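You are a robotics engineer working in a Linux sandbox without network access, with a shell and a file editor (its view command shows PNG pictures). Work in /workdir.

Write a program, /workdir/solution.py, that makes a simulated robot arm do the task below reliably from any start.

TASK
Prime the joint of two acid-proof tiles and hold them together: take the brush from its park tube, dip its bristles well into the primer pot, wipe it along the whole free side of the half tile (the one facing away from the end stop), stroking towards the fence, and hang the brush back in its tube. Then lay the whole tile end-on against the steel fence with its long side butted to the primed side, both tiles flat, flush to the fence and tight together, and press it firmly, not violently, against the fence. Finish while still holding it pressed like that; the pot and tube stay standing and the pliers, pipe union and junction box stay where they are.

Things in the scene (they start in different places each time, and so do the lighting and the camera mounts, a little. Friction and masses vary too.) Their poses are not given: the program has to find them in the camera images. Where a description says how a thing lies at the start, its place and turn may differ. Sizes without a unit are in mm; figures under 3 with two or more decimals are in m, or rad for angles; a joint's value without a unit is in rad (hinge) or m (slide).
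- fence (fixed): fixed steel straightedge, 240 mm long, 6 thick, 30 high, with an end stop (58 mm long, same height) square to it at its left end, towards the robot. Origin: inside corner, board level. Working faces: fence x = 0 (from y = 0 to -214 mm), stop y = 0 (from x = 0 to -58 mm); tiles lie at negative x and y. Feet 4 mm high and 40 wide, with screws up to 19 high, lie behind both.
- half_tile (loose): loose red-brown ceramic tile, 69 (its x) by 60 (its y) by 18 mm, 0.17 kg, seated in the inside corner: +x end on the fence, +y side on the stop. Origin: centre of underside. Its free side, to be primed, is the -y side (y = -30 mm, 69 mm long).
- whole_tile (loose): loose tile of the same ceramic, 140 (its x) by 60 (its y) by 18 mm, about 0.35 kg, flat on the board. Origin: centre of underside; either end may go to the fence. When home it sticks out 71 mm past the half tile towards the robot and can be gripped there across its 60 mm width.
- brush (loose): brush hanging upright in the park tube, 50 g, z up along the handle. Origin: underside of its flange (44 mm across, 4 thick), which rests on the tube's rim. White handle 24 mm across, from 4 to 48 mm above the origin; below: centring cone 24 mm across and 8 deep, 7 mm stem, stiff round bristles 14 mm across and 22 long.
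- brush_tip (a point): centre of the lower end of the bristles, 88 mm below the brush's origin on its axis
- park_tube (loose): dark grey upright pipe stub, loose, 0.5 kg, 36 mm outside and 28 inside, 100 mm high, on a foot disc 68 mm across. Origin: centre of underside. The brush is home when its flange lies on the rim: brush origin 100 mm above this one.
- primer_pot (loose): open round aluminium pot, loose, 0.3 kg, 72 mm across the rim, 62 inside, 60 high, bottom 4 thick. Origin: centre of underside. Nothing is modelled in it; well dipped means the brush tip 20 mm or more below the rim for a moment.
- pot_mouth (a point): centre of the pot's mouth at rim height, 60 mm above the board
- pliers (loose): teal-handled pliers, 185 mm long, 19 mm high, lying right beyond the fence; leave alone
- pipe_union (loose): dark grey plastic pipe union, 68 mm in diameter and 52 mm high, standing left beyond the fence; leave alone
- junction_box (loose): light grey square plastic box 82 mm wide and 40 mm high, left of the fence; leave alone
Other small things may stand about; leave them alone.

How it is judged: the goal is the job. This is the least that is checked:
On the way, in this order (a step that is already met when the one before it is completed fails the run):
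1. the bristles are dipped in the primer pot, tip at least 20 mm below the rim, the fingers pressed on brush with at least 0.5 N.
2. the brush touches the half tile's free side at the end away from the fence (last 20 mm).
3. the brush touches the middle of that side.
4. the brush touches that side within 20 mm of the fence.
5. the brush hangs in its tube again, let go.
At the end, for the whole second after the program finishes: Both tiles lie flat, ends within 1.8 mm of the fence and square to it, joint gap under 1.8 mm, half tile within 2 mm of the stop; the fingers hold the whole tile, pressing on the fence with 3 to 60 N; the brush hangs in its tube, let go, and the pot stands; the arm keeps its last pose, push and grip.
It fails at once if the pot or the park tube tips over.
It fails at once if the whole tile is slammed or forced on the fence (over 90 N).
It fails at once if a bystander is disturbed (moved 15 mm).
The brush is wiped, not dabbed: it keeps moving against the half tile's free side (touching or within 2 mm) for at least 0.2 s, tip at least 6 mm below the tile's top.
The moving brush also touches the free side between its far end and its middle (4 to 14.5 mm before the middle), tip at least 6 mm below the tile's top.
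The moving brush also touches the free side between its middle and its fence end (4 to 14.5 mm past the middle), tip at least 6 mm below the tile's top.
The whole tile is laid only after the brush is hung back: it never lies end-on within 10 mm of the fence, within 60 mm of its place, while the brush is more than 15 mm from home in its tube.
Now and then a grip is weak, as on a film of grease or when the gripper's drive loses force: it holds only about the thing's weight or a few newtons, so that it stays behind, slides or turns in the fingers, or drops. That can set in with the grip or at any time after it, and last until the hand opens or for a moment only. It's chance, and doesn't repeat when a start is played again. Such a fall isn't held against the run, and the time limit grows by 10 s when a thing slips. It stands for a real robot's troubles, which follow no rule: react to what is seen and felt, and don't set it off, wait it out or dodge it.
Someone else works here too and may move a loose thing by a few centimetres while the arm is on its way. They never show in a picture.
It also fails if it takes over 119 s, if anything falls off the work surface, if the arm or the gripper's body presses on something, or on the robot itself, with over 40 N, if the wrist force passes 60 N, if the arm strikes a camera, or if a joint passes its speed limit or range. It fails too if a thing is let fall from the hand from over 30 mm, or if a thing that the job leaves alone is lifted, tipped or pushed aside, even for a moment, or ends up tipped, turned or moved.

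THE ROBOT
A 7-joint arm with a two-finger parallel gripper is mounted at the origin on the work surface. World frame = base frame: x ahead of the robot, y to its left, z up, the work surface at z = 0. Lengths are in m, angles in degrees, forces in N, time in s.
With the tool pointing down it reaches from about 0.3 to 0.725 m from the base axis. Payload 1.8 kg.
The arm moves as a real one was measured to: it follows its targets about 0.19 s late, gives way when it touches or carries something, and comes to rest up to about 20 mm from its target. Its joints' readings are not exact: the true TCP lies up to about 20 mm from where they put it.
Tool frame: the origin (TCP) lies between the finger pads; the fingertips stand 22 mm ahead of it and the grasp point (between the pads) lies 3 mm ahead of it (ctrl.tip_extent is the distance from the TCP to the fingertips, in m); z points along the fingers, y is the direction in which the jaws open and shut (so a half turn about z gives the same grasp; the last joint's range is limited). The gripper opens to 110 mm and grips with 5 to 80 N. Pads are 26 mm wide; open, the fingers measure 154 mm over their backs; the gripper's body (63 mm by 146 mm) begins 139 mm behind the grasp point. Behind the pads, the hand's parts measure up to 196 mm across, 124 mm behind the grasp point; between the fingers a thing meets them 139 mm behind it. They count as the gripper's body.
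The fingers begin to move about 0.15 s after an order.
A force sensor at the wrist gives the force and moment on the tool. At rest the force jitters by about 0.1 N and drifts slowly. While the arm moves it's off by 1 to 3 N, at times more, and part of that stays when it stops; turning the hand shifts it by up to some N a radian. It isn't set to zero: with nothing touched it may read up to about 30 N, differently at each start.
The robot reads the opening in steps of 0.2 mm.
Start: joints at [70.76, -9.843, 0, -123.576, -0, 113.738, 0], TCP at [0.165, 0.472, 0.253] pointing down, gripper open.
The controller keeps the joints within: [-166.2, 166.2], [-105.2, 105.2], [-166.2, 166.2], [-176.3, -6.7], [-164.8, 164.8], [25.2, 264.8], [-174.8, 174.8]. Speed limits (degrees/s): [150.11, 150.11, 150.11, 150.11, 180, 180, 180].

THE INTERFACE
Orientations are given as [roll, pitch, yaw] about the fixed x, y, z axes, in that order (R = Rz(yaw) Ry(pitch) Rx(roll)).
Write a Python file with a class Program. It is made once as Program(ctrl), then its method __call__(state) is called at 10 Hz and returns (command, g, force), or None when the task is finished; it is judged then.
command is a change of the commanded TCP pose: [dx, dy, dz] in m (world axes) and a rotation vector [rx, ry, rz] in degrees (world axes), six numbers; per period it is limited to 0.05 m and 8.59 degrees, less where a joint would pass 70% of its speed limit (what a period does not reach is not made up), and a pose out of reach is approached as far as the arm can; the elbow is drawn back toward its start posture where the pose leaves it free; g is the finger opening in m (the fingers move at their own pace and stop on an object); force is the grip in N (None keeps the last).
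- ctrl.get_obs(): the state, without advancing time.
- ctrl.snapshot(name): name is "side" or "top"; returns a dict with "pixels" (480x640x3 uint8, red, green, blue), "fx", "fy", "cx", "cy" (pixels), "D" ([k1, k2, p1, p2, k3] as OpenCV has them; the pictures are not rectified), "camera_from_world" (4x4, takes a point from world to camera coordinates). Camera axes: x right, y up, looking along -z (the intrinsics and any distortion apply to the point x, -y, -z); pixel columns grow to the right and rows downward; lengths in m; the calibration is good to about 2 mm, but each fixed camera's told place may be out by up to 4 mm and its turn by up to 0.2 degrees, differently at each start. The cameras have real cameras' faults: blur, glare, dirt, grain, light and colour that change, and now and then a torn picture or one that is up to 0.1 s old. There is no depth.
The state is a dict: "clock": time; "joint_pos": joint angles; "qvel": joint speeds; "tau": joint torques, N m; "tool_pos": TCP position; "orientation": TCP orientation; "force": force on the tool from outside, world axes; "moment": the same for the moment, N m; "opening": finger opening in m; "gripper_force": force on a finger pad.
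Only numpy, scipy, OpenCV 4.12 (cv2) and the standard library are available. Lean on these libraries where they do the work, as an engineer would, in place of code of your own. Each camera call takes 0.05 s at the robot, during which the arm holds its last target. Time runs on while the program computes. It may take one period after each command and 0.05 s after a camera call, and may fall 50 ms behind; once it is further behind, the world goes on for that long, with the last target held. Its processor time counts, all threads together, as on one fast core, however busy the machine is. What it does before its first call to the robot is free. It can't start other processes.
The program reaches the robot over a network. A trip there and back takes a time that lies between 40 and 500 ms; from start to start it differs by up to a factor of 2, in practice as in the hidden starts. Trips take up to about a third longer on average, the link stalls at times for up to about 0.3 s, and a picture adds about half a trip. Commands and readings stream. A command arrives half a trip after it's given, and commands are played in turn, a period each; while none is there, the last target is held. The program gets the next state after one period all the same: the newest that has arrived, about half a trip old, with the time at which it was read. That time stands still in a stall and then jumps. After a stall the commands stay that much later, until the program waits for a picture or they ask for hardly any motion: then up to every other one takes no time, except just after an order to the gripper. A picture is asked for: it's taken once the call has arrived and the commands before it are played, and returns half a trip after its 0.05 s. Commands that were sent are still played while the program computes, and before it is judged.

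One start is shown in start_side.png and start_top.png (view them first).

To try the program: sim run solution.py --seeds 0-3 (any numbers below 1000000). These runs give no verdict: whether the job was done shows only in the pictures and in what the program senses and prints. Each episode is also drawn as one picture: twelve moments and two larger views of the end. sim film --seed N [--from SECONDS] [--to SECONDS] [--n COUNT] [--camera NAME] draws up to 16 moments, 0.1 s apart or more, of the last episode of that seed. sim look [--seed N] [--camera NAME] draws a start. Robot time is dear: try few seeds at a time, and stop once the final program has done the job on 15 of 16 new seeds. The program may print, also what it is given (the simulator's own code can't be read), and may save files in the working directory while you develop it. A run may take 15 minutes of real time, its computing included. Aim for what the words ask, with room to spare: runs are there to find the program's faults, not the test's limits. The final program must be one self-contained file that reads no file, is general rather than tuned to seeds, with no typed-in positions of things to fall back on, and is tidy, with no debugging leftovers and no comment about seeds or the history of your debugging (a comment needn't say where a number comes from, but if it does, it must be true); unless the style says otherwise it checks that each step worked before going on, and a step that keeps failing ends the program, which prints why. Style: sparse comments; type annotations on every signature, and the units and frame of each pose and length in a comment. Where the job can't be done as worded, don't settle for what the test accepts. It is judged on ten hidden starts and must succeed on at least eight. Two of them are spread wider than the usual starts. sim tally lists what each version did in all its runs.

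View /workdir/start_side.png

View /workdir/start_top.png

```bash
cd /workdir; ls -la; sim --help; sim run --help; sim look --help; sim film --help; nproc; python3 -c "import cv2,scipy;print(cv2.__version__,scipy.__version__)"; python3 -c "import matplotlib"
```

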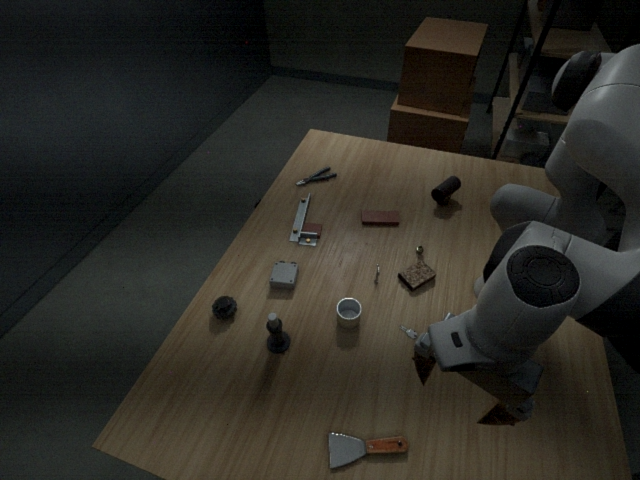

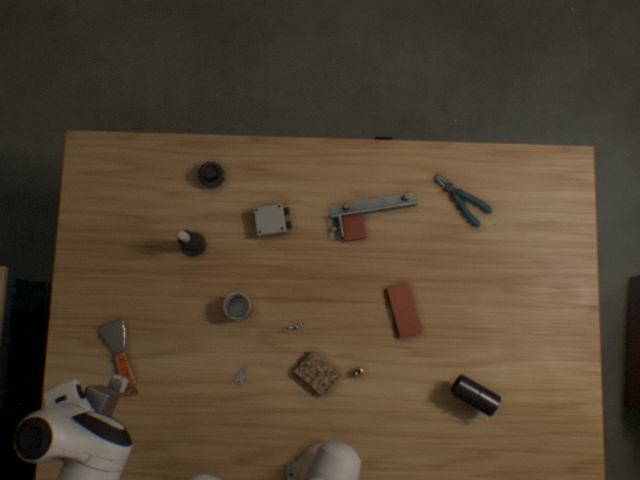

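```text
total 804
drwxr-xr-x  3 agent agent   4096 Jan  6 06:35 .
drwxr-xr-x 23 root  root    4096 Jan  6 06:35 ..
drwxr-xr-x  2 agent agent   4096 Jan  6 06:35 pics
-rw-r--r--  1 agent agent 424958 Jan  1  1970 start_side.png
-rw-r--r--  1 agent agent 384111 Jan  1  1970 start_top.png
usage: sim [-h] {run,look,film,tally} ...

positional arguments:
  {run,look,film,tally}

options:
  -h, --help            show this help message and exit
usage: sim run [-h] [--seeds SEEDS] [--film] program

positional arguments:
  program

options:
  -h, --help     show this help message and exit
  --seeds SEEDS
  --film
usage: sim look [-h] [--seed SEED] [--camera CAMERA]

options:
  -h, --help       show this help message and exit
  --seed SEED
  --camera CAMERA
usage: sim film [-h] [--seed SEED] [--from START] [--to STOP] [--n N]
                [--camera CAMERA]

options:
  -h, --help       show this help message and exit
  --seed SEED
  --from START
  --to STOP
  --n N
  --camera CAMERA
4
4.12.0 1.16.1
Traceback (most recent call last):
  File "<string>", line 1, in <module>
    import matplotlib
ModuleNotFoundError: No module named 'matplotlib'
```

```bash
cd /workdir; mkdir -p dev data; cat > dev/cap.py <<'E'
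import numpy as np, pickle, time, os
class Program:
    def __init__(s, ctrl):
        s.c=ctrl; s.n=0
    def __call__(s, st):
        out={'st':st,'top':[],'side':[]}
        for i in range(4):
            for n in ('top','side'):
                out[n].append(s.c.snapshot(n))
        st2=s.c.get_obs()
        k=len(os.listdir('/workdir/data'))
        pickle.dump(out,open('/workdir/data/cap_%d_%d.pkl'%(time.time()*1000,os.getpid()),'wb'))
        print(st, st2['clock'], s.c.tip_extent, [a for a in dir(s.c) if a[0]!='_'])
        for n in ('top','side'):
            print({k:v for k,v in out[n][0].items() if k!='pixels'})
        return None
E
time sim run dev/cap.py --seeds 0-1; ls data pics; sim tally; time sim look --seed 2; sim look --seed 2 --camera foo
```

```text
seed 0: ran (4.01 s)
  peaks (forces smoothed over 0.04 s; joint_speed as a share of its limit): {'wrist_N': 0.04, 'joint_speed': 0.0}
  printed:
    {'clock': 0.0, 'joint_pos': array([ 7.07601869e+01, -9.64616661e+00,  1.81210979e-04, -1.23615812e+02,
           -1.00203698e-05,  1.13750446e+02,  1.74135443e-04]), 'qvel': array([-0.11595896, -0.04554516, -0.10248715,  0.00058931,  0.06244145,
            0.17234576,  0.01599755]), 'tau': array([-1.76328152e-02, -2.76335173e+01, -1.63542193e-01,  2.54010885e+01,
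            7.48539930e-01,  2.65434841e+00,  4.51702826e-02]), 'tool_pos': array([0.16460665, 0.47163489, 0.25110613]), 'orientation': array([179.99995981,   0.2191999 ,  70.76019536]), 'force': array([ 3.02805944,  5.57989657, -9.33101451]), 'moment': array([ 0.14503074, -0.18613361, -0.06607697]), 'gripper_force': 0.0, 'opening': 0.1104} 2.6083 0.022 ['PlanningError', 'get_obs', 'snapshot', 'tip_extent']
    {'fx': 608.4, 'fy': 608.4, 'cx': 325.6333333333334, 'cy': 259.5, 'D': array([-0.0055,  0.    ,  0.    ,  0.    ,  0.    ]), 'camera_from_world': array([[-5.90380806e-03, -9.99982119e-01,  9.51915282e-04,
             6.22203728e-03],
           [ 9.90361164e-01, -5.71526781e-03,  1.38391111e-01,
            -5.70475290e-01],
           [-1.38383196e-01,  1.75977449e-03,  9.90377198e-01,
            -1.59549531e+00],
           [ 0.00000000e+00,  0.00000000e+00,  0.00000000e+00,
             1.00000000e+00]])}
    {'fx': 348.29333333333335, 'fy': 348.29333333333335, 'cx': 329.14000000000004, 'cy': 239.02666666666667, 'D': array([0., 0., 0., 0., 0.]), 'camera_from_world': array([[-0.93726089, -0.3483887 ,  0.01293596,  0.53055229],
           [ 0.25948331, -0.67233925,  0.69327364, -0.20301428],
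           [-0.23283135,  0.65313494,  0.72055834, -1.07501225],
           [ 0.        ,  0.        ,  0.        ,  1.        ]])}
seed 1: ran (4.47 s)
  peaks (forces smoothed over 0.04 s; joint_speed as a share of its limit): {'wrist_N': 0.04, 'joint_speed': 0.0}
  printed:
    {'clock': 0.0, 'joint_pos': array([ 7.07603041e+01, -9.64605927e+00,  1.78615702e-05, -1.23615929e+02,
            2.30676621e-05,  1.13750755e+02, -5.73822800e-05]), 'qvel': array([-0.0991218 , -0.00278479,  0.11718635,  0.10019714,  0.07689458,
            0.08494774,  0.04898462]), 'tau': array([-1.50584805e-02, -2.76143618e+01, -1.54333448e-01,  2.54238910e+01,
            7.65603401e-01,  2.66170547e+00,  4.48703591e-02]), 'tool_pos': array([0.16460709, 0.47163557, 0.25110471]), 'orientation': array([-179.9999817 ,    0.21911402,   70.76036975]), 'force': array([ 0.7646237 , -5.49061895, -2.41074583]), 'moment': array([-0.06031123,  0.0114323 , -0.06183103]), 'gripper_force': 0.0, 'opening': 0.1104} 3.0333 0.022 ['PlanningError', 'get_obs', 'snapshot', 'tip_extent']
    {'fx': 608.4, 'fy': 608.4, 'cx': 325.6333333333334, 'cy': 259.5, 'D': array([-0.0055,  0.    ,  0.    ,  0.    ,  0.    ]), 'camera_from_world': array([[-2.00604744e-02, -9.99792304e-01, -3.59523625e-03,
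             2.82335159e-02],
           [ 9.89322822e-01, -2.03693451e-02,  1.44310234e-01,
            -5.68049960e-01],
           [-1.44353494e-01, -6.61917526e-04,  9.89525963e-01,
            -1.61658762e+00],
           [ 0.00000000e+00,  0.00000000e+00,  0.00000000e+00,
             1.00000000e+00]])}
    {'fx': 348.29333333333335, 'fy': 348.29333333333335, 'cx': 329.14000000000004, 'cy': 239.02666666666667, 'D': array([0., 0., 0., 0., 0.]), 'camera_from_world': array([[-0.9484959 , -0.31640757, -0.01554905,  0.54015235],
           [ 0.21963831, -0.69219474,  0.6874776 , -0.17048549],
           [-0.22828609,  0.64865452,  0.7260391 , -1.09782583],
           [ 0.        ,  0.        ,  0.        ,  1.        ]])}
2 run
data:
cap_1799217371649_885.pkl
cap_1799217372801_886.pkl

pics:
version 1, dev/cap.py: 2 runs, on seeds 0-1; peak wrist force 0 N, highest fall 0 mm, largest shift of a thing to be left alone 0 mm
The program as it stands hasn't run.
picture: /workdir/pics/look_1.png

real	0m18.421s
user	0m0.061s
sys	0m0.008s

real	0m5.456s
user	0m0.051s
sys	0m0.026s
refused: cameras: side, top
```

```bash
cd /workdir; cat > dev/cap.py <<'E'
import numpy as np, pickle, time, os
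class Program:
    def __init__(s, ctrl):
        s.c=ctrl; s.n=0
    def __call__(s, st):
        out={'st':st,'top':[],'side':[]}
        for i in range(3):
            for n in ('top','side'):
                out[n].append(s.c.snapshot(n))
        f='/workdir/data/cap_%d_%d.pkl'%(time.time()*1000,os.getpid())
        pickle.dump(out,open(f,'wb'))
        print(f)
        return None
E
sim run dev/cap.py --seeds 2-11 | grep -E "seed|pkl"; ls pics
```

View /workdir/pics/look_1.png

```text
seed 2: ran (4.84 s)
    /workdir/data/cap_1799217404264_1782.pkl
seed 3: ran (3.53 s)
    /workdir/data/cap_1799217403686_1783.pkl
seed 4: ran (4.61 s)
    /workdir/data/cap_1799217405440_1786.pkl
seed 5: ran (3.32 s)
    /workdir/data/cap_1799217403935_1785.pkl
seed 6: ran (4.23 s)
    /workdir/data/cap_1799217417450_3049.pkl
seed 7: ran (4.22 s)
    /workdir/data/cap_1799217418345_3052.pkl
seed 8: ran (3.63 s)
    /workdir/data/cap_1799217418118_3055.pkl
seed 9: ran (4.39 s)
    /workdir/data/cap_1799217420772_3058.pkl
seed 10: ran (4.74 s)
    /workdir/data/cap_1799217429540_4216.pkl
seed 11: ran (3.52 s)
    /workdir/data/cap_1799217428649_4219.pkl
look_1.png
```

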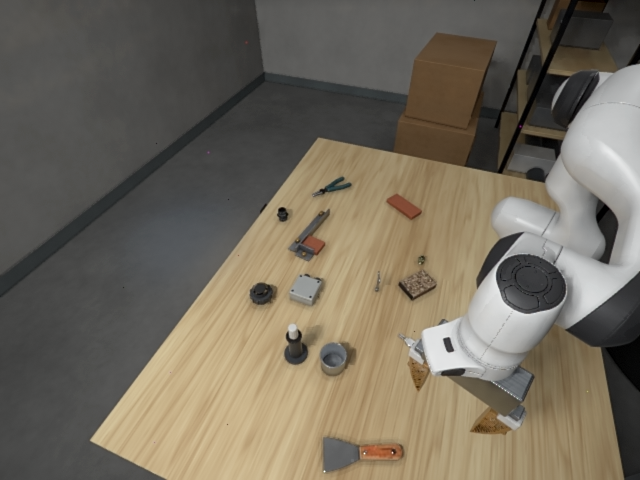

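```bash
cd /workdir/data; mv cap_*_885.pkl s0.pkl; mv cap_*_886.pkl s1.pkl; i=2; for p in 1782 1783 1786 1785 3049 3052 3055 3058 4216 4219; do mv cap_*_$p.pkl s$i.pkl; i=$((i+1)); done; cd ..
cat > dev/mont.py <<'E'
import pickle,cv2,numpy as np
for cam,(x0,x1,y0,y1) in (('top',(100,560,120,420)),('side',(160,520,130,420))):
  for h in (0,1):
    ims=[cv2.resize(pickle.load(open(f'data/s{i}.pkl','rb'))[cam][0]['pixels'][y0:y1,x0:x1,::-1],None,fx=1.6,fy=1.6,interpolation=cv2.INTER_CUBIC) for i in range(6*h,6*h+6)]
    cv2.imwrite(f'pics/m_{cam}{h}.png',np.vstack([np.hstack(ims[i:i+2]) for i in (0,2,4)]))
E
python3 dev/mont.py
```

View /workdir/pics/m_top0.png

View /workdir/pics/m_top1.png

View /workdir/pics/m_side0.png

View /workdir/pics/m_side1.png

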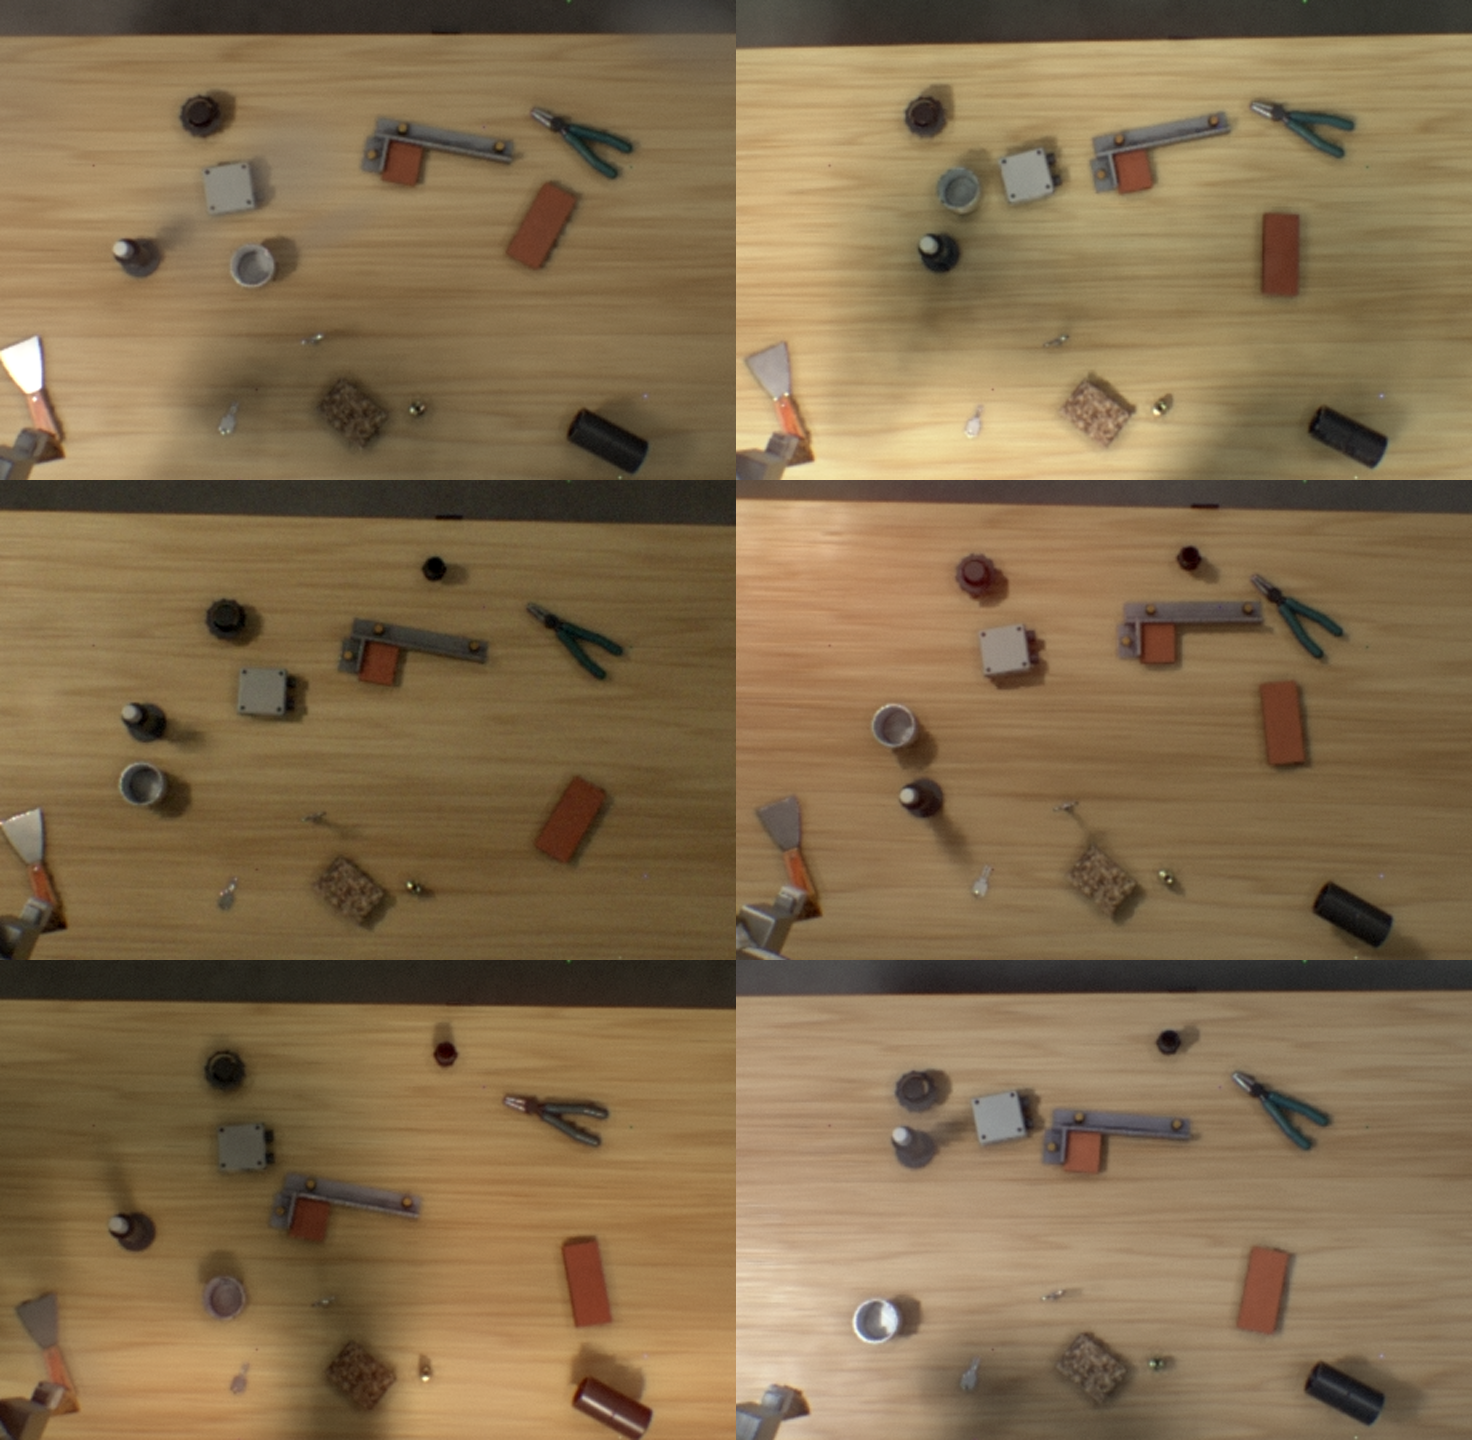

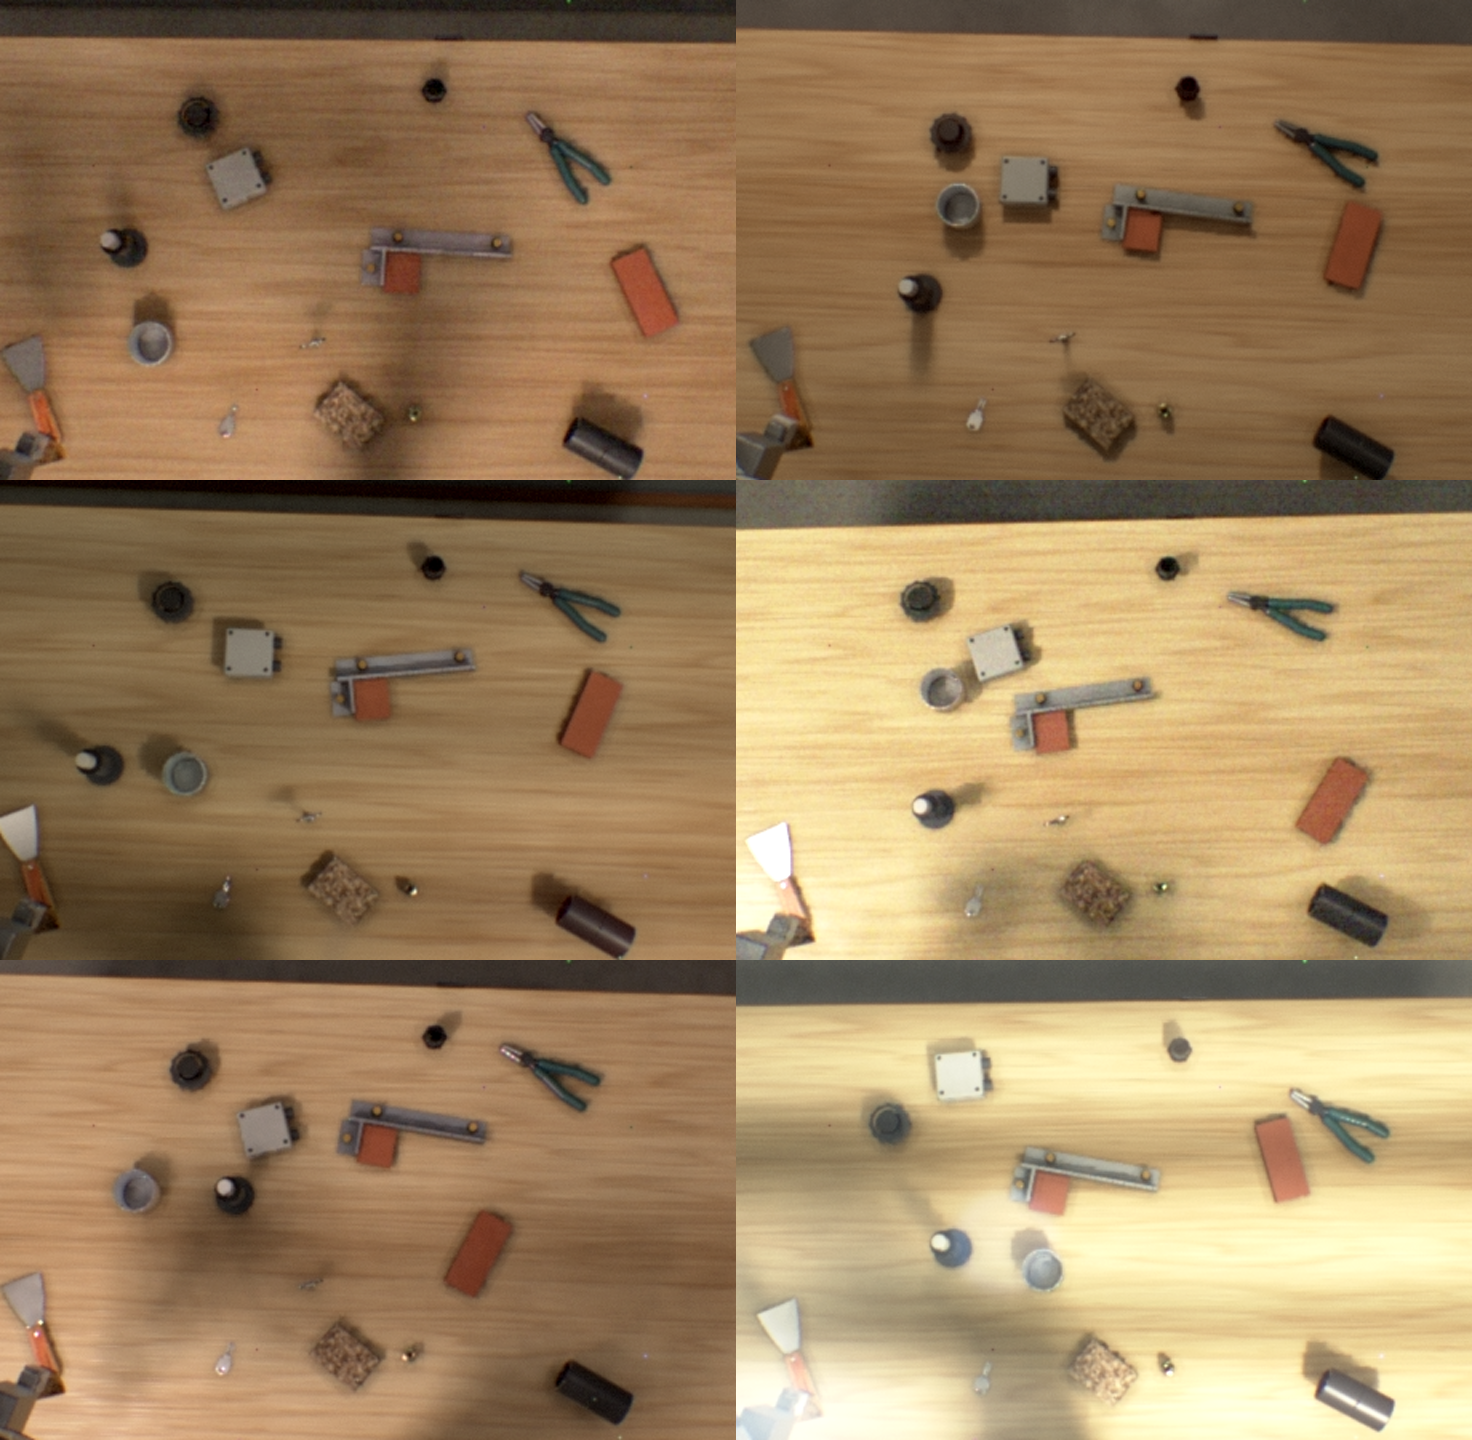

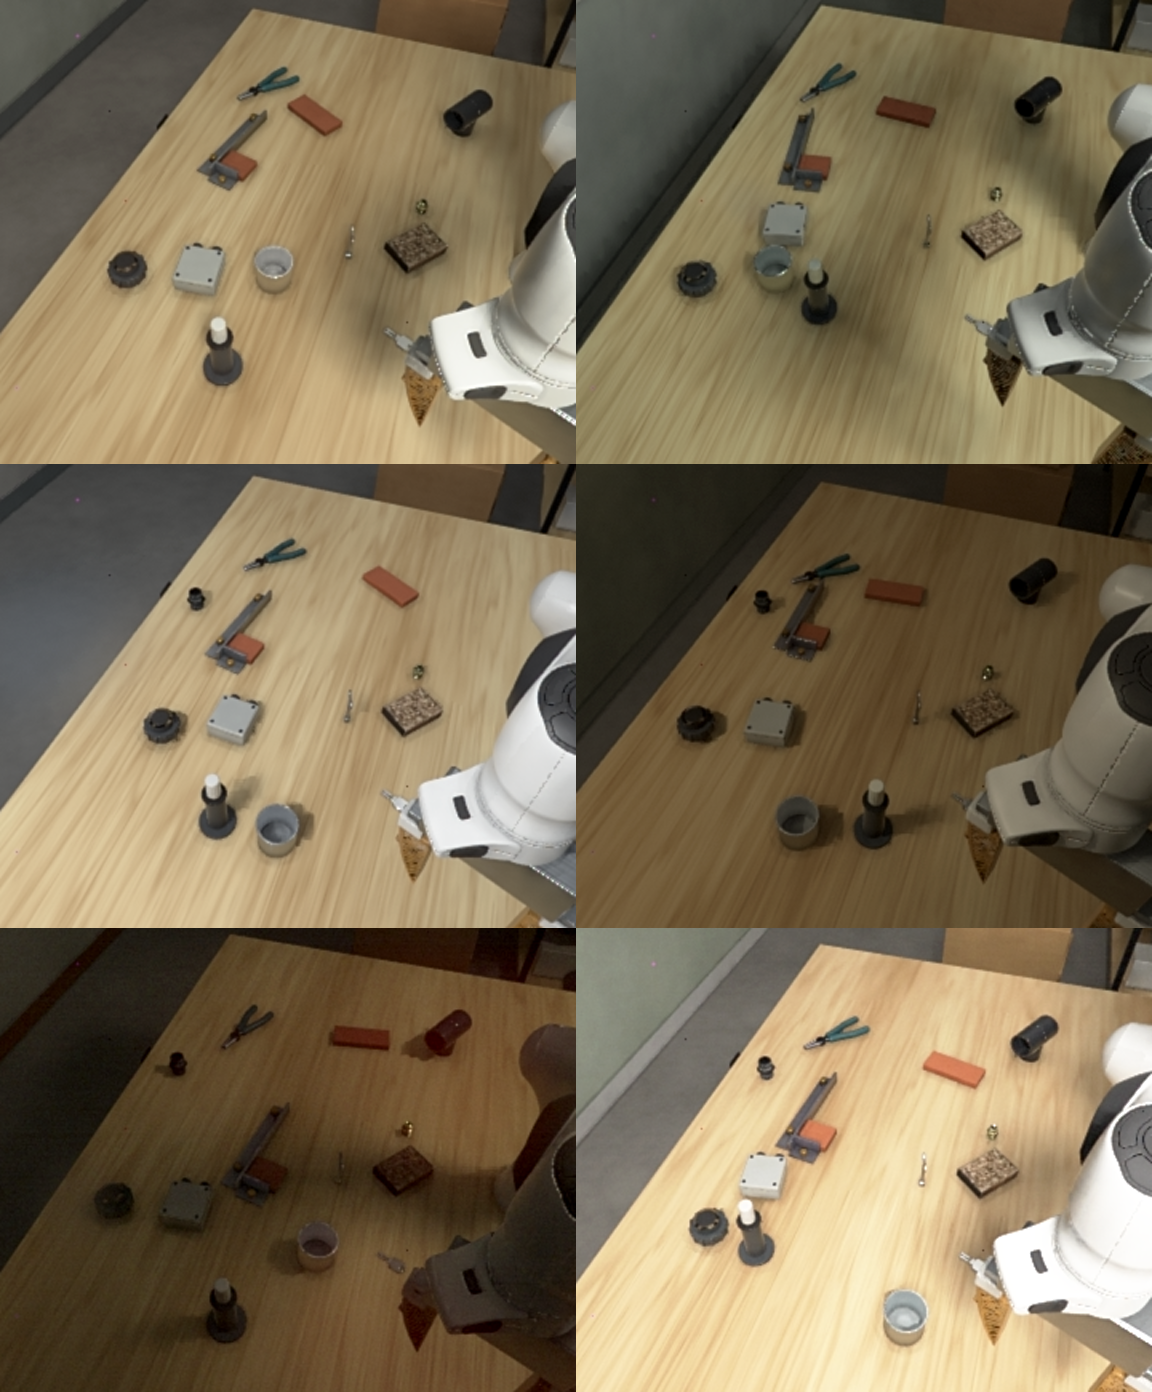

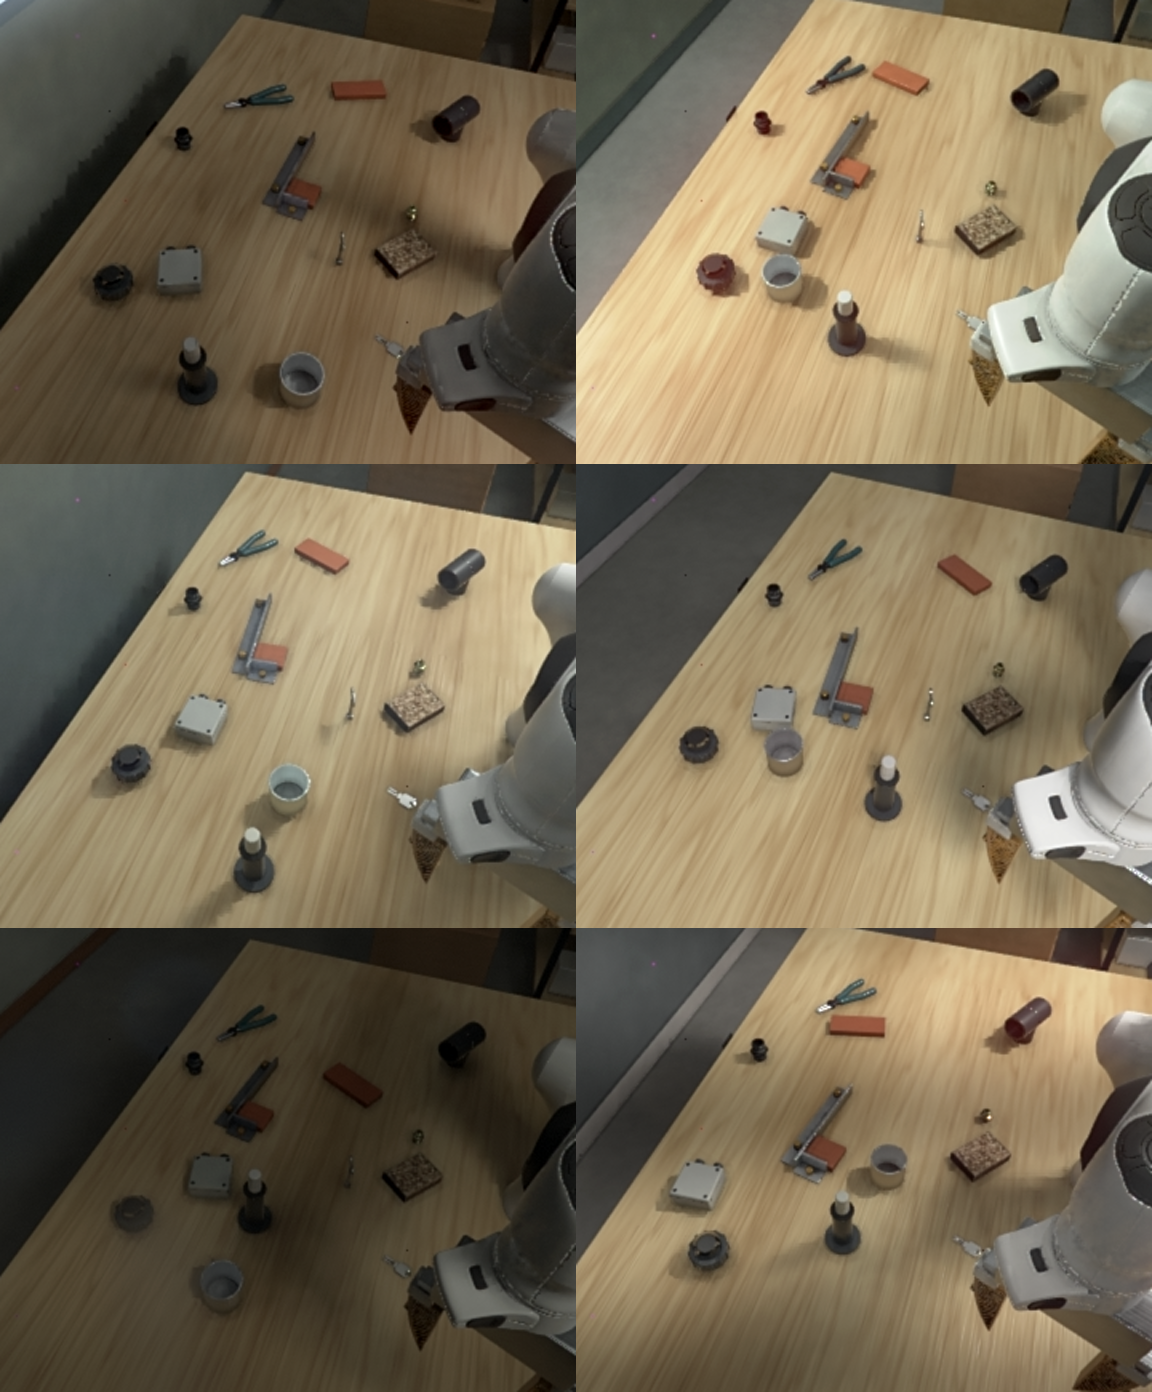

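```bash
cd /workdir; cat > dev/z.py <<'E'
import pickle,cv2,numpy as np
def L(i,cam): 
    d=pickle.load(open(f'data/s{i}.pkl','rb'))[cam]; return d[0]['pixels'][:,:,::-1]
def crop(im,x,y,w,h,f): return cv2.resize(im[y:y+h,x:x+w],None,fx=f,fy=f,interpolation=cv2.INTER_CUBIC)
a=np.hstack([crop(L(0,'top'),315,180,120,80,6),crop(L(0,'top'),160,245,120,80,6)])
b=np.hstack([crop(L(2,'side'),265,200,120,80,6),crop(L(2,'side'),260,305,120,80,6)])
c=np.hstack([crop(L(2,'side'),380,320,180,120,4),crop(L(2,'top'),0,360,180,120,4)])
cv2.imwrite('pics/z.png',np.vstack([a,b,c]))
for cam in ('top','side'):
  for i in range(12):
    d=pickle.load(open(f'data/s{i}.pkl','rb'))[cam]
    T=d[0]['camera_from_world']; print(cam,i,np.round(-T[:3,:3].T@T[:3,3],3),[round(float(x['pixels'].mean()),1) for x in d], round(float((d[0]['pixels'].astype(float)-d[1]['pixels']).std()),1))
E
python3 dev/z.py
```

View /workdir/pics/z.png

```text
top 0 [0.344 0.006 1.659] [88.2, 90.7, 90.0, 89.5] 2.4
top 1 [0.329 0.016 1.682] [109.9, 110.5, 109.8, 114.2] 2.2
top 2 [0.339 0.033 1.685] [69.0, 71.3, 63.6] 4.9
top 3 [0.352 0.017 1.686] [83.9, 89.4, 83.9] 3.0
top 4 [0.33  0.003 1.686] [81.7, 83.4, 82.1] 4.9
top 5 [0.338 0.028 1.673] [100.1, 106.9, 106.9] 3.1
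top 6 [0.366 0.002 1.674] [97.4, 95.1, 97.3] 4.8
top 7 [0.326 0.007 1.665] [83.0, 83.1, 81.3] 2.3
top 8 [0.36  0.026 1.676] [76.4, 71.5, 71.8] 7.1
top 9 [0.337 0.014 1.685] [135.8, 134.2, 134.6] 5.0
top 10 [0.365 0.008 1.692] [98.0, 98.0, 98.0] 2.4
top 11 [0.336 0.008 1.691] [160.1, 162.3, 160.1] 5.8
side 0 [0.3   0.75  0.908] [110.3, 110.3, 110.3, 110.3] 0.8
side 1 [0.299 0.765 0.923] [102.0, 79.0, 85.1, 100.6] 8.4
side 2 [0.295 0.768 0.944] [113.5, 99.2, 114.6] 5.2
side 3 [0.279 0.772 0.908] [51.0, 52.5, 55.1] 1.2
side 4 [0.315 0.739 0.937] [42.5, 43.7, 44.2] 3.1
side 5 [0.283 0.762 0.927] [155.9, 155.9, 169.2] 1.7
side 6 [0.301 0.749 0.92 ] [88.0, 87.7, 85.9] 4.1
side 7 [0.282 0.745 0.928] [116.7, 127.3, 127.3] 4.1
side 8 [0.315 0.753 0.946] [99.7, 98.6, 116.8] 1.0
side 9 [0.313 0.766 0.932] [99.0, 99.2, 87.6] 1.9
side 10 [0.317 0.768 0.946] [44.8, 55.9, 55.8] 9.5
side 11 [0.306 0.749 0.949] [89.3, 99.8, 90.7] 21.6
```

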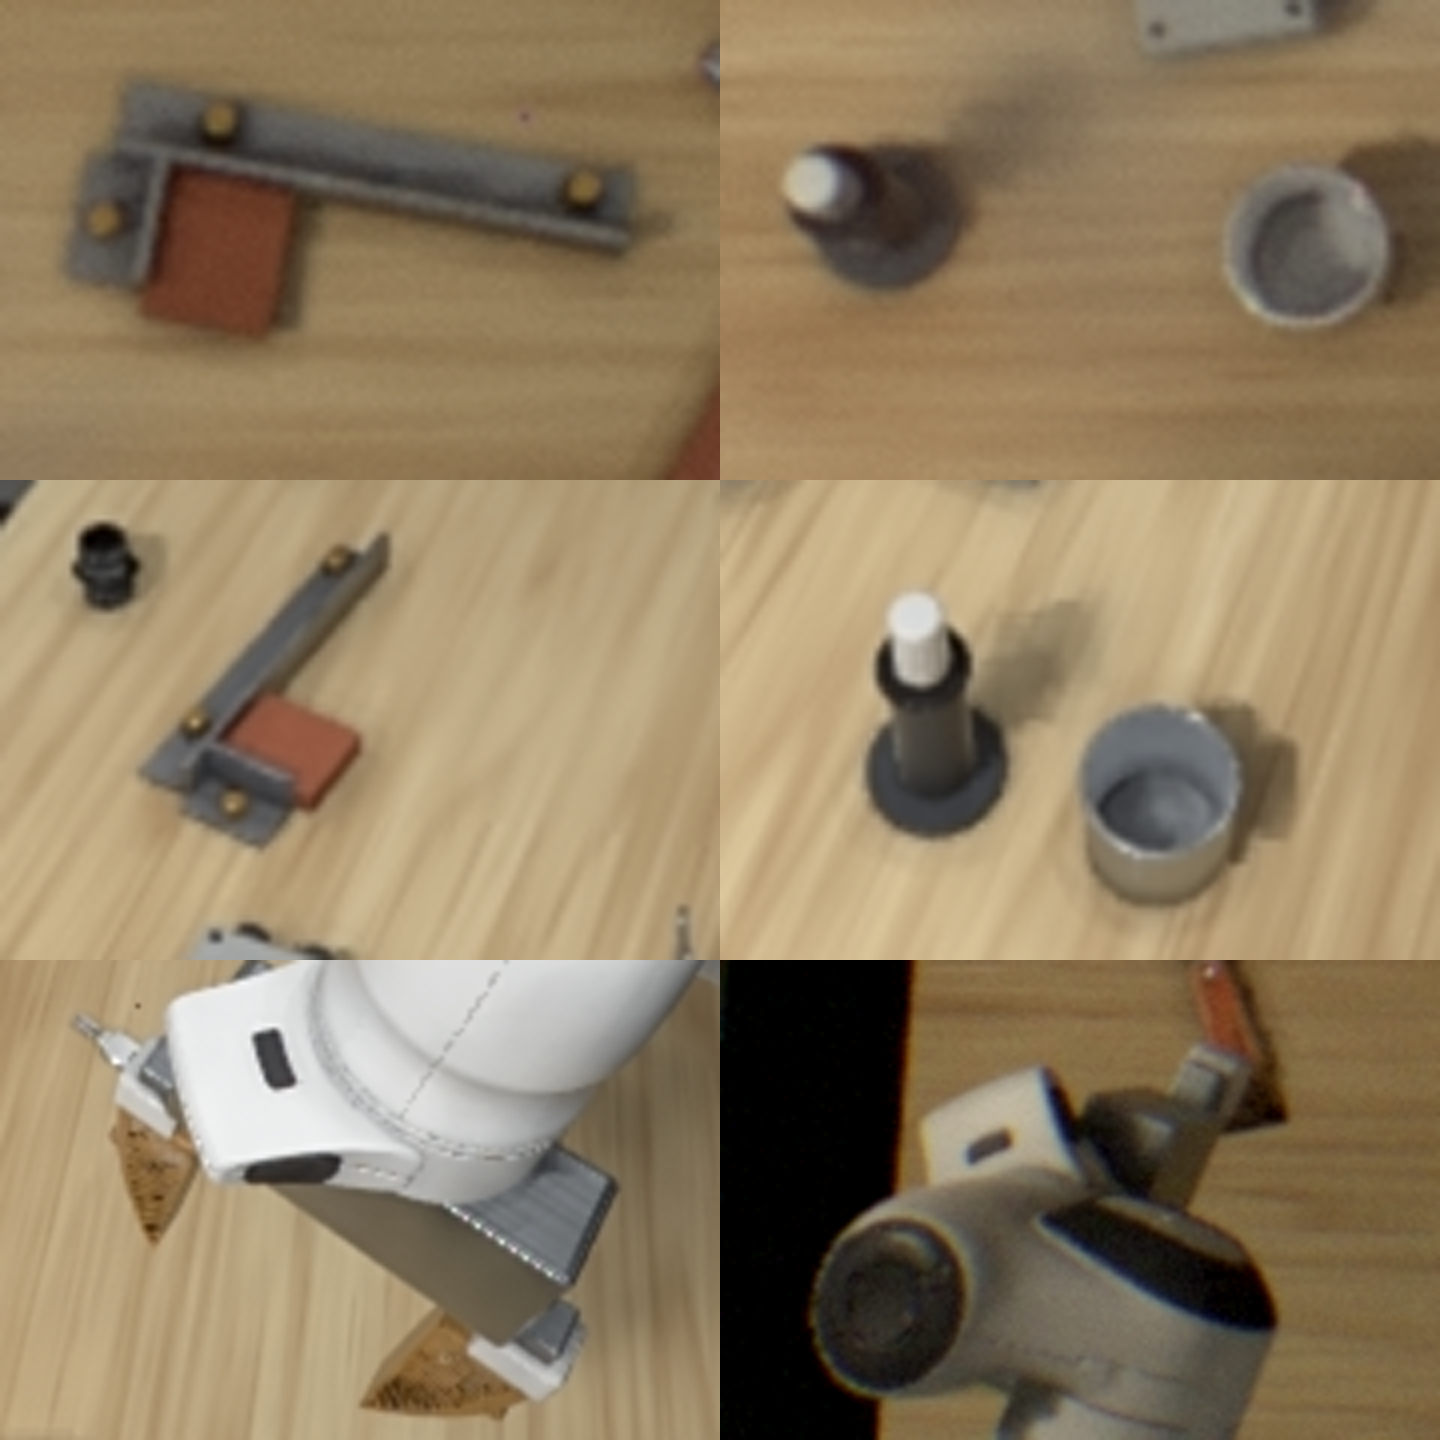

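```bash
cd /workdir; cat > dev/ex1.py <<'E'
import numpy as np, pickle, time, os
from scipy.spatial.transform import Rotation as Rot
def R(yaw,tilt=0): return Rot.from_euler('y',-tilt,degrees=True)*Rot.from_euler('xyz',[180,0,yaw],degrees=True)
class Program:
    def __init__(s, ctrl):
        s.c=ctrl; s.gen=s.main(); s.log=[]; s.pics=[]; s.g=0.11
        st=ctrl.get_obs(); s.p=np.array([.1646,.4716,.253]); s.R=R(70.76)
    def __call__(s, st):
        s.st=st
        s.log.append((st,s.p.copy(),s.R.as_rotvec()))
        try: c=next(s.gen)
        except StopIteration:
            f='/workdir/data/ex1_%d.pkl'%os.getpid(); pickle.dump((s.log,s.pics),open(f,'wb')); print(f); return None
        return c,s.g,40
    def move(s,p,Rr,v=0.25):
        p=np.array(p,float); d=p-s.p; w=(Rr*s.R.inv()).as_rotvec(degrees=True)
        n=int(max(np.linalg.norm(d)/v*10,np.linalg.norm(w)/5,2)*1.3)+1
        u=np.linspace(0,1,n+1); u=u*u*(3-2*u)
        for k in np.diff(u):
            s.p=s.p+d*k; s.R=Rot.from_rotvec(w*k,degrees=True)*s.R
            yield np.r_[d*k,w*k]
    def wait(s,n):
        for i in range(n): yield np.zeros(6)
    def snap(s):
        a=s.c.snapshot('top'); b=s.c.snapshot('side'); st=s.c.get_obs(); s.pics.append((st,a,b))
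        print(round(st['clock'],2),s.p.round(4),((st['tool_pos']-s.p)*1000).round(1),(Rot.from_euler('xyz',st['orientation'],degrees=True)*s.R.inv()).as_rotvec(degrees=True).round(2),st['force'].round(1))
    def main(s):
        s.snap()
        for p,r,g in [((.45,.3,.25),R(90),.11),((.45,.3,.25),R(90),0.024),((.45,.3,.25),R(90),0),((.45,.3,.25),R(90,35),0.06),((.45,.3,.25),R(0,35),0.06),((.45,.3,.25),R(0),0.06),((.5,0,.15),R(0),.06),((.5,0,.15),R(90),.06),((.5,0,.15),R(0,35),.06),((.5,-.3,.15),R(0),.11)]:
            s.g=g
            yield from s.move(p,r); yield from s.wait(12); s.snap()
        for ax in range(3):
            for sg in (1,-1):
                for i in range(20):
                    d=np.zeros(3); d[ax]=sg*0.001; s.p=s.p+d; yield np.r_[d,0,0,0]
                yield from s.wait(8)
E
sim run dev/ex1.py --seeds 0-1
```

```text
seed 0: ran (53.07 s)
  peaks (forces smoothed over 0.04 s; joint_speed as a share of its limit): {'wrist_N': 1.18, 'joint_speed': 0.34}
  printed:
    0.59 [0.1646 0.4716 0.253 ] [ 0.   0.  -1.9] [-0.21  0.07 -0.  ] [ 2.8  5.7 -9.5]
    4.27 [0.45 0.3  0.25] [-4.8 -4.3 -5. ] [-0.69 -0.14 -1.01] [ 2.7  5.9 -9.6]
    6.45 [0.45 0.3  0.25] [-4.8 -4.5 -5.1] [-0.74 -0.15 -1.01] [ 2.6  5.8 -9.6]
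    8.62 [0.45 0.3  0.25] [-4.8 -4.5 -5.2] [-0.76 -0.16 -1.02] [ 2.8  5.7 -9.6]
    11.52 [0.45 0.3  0.25] [-1.7  2.7 -8.8] [-0.52  1.88  0.21] [ 2.7  5.7 -9.3]
    15.82 [0.45 0.3  0.25] [ 1.1  1.6 -6.5] [-0.65  1.25  0.37] [ 3.2  5.  -9.1]
    18.77 [0.45 0.3  0.25] [ 2.5 -2.3 -7.1] [-0.33 -1.2  -0.93] [ 3.   5.1 -9.7]
    22.36 [0.5  0.   0.15] [-3.7  1.9 -1.2] [-0.09  0.8  -1.17] [ 3.3  5.8 -9.3]
    26.63 [0.5  0.   0.15] [-3.7  0.6 -1.2] [-0.39  0.8  -1.05] [ 2.8  5.8 -9.5]
    31.28 [0.5  0.   0.15] [ 0.5  2.7 -7.2] [0.09 1.21 1.  ] [ 3.5  5.4 -8.7]
    34.77 [ 0.5  -0.3   0.15] [ 1.4  4.9 -6.1] [ 0.14 -0.99 -1.3 ] [ 3.4  5.5 -9.4]
    /workdir/data/ex1_4962.pkl
seed 1: ran (54.18 s)
  peaks (forces smoothed over 0.04 s; joint_speed as a share of its limit): {'wrist_N': 1.21, 'joint_speed': 0.34}
  printed:
    0.68 [0.1646 0.4716 0.253 ] [ 0.   0.  -1.9] [-0.21  0.07  0.  ] [ 0.6 -5.4 -2.5]
    4.5 [0.45 0.3  0.25] [-4.8 -4.4 -5. ] [-0.69 -0.13 -1.01] [ 0.9 -4.8 -2.5]
    6.82 [0.45 0.3  0.25] [-4.8 -4.5 -5.1] [-0.74 -0.15 -1.01] [ 0.7 -4.9 -2.6]
    9.13 [0.45 0.3  0.25] [-4.8 -4.6 -5.2] [-0.77 -0.16 -1.02] [ 0.7 -4.9 -2.5]
    12.13 [0.45 0.3  0.25] [-1.7  2.7 -8.8] [-0.52  1.89  0.21] [ 0.9 -5.4 -2.5]
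    16.57 [0.45 0.3  0.25] [ 1.1  1.6 -6.5] [-0.65  1.25  0.37] [-0.1 -5.5 -2.5]
    19.55 [0.45 0.3  0.25] [ 2.6 -2.2 -7.2] [-0.34 -1.19 -0.94] [ 0.5 -5.6 -2.4]
    23.29 [0.5  0.   0.15] [-3.7  1.9 -1.2] [-0.09  0.8  -1.17] [ 0.6 -5.2 -2.1]
    27.69 [0.5  0.   0.15] [-3.7  0.6 -1.2] [-0.39  0.8  -1.05] [ 1.  -5.3 -2.6]
    32.2 [0.5  0.   0.15] [ 0.6  2.7 -7.3] [0.08 1.22 1.  ] [ 0.4 -5.4 -2.5]
    35.8 [ 0.5  -0.3   0.15] [ 1.4  4.9 -6.1] [ 0.14 -0.99 -1.3 ] [ 0.2 -5.3 -2. ]
    /workdir/data/ex1_4963.pkl
seed 0 drawn, picture: /workdir/pics/film_14_0.png
seed 1 drawn, picture: /workdir/pics/film_14_1.png
2 run
```

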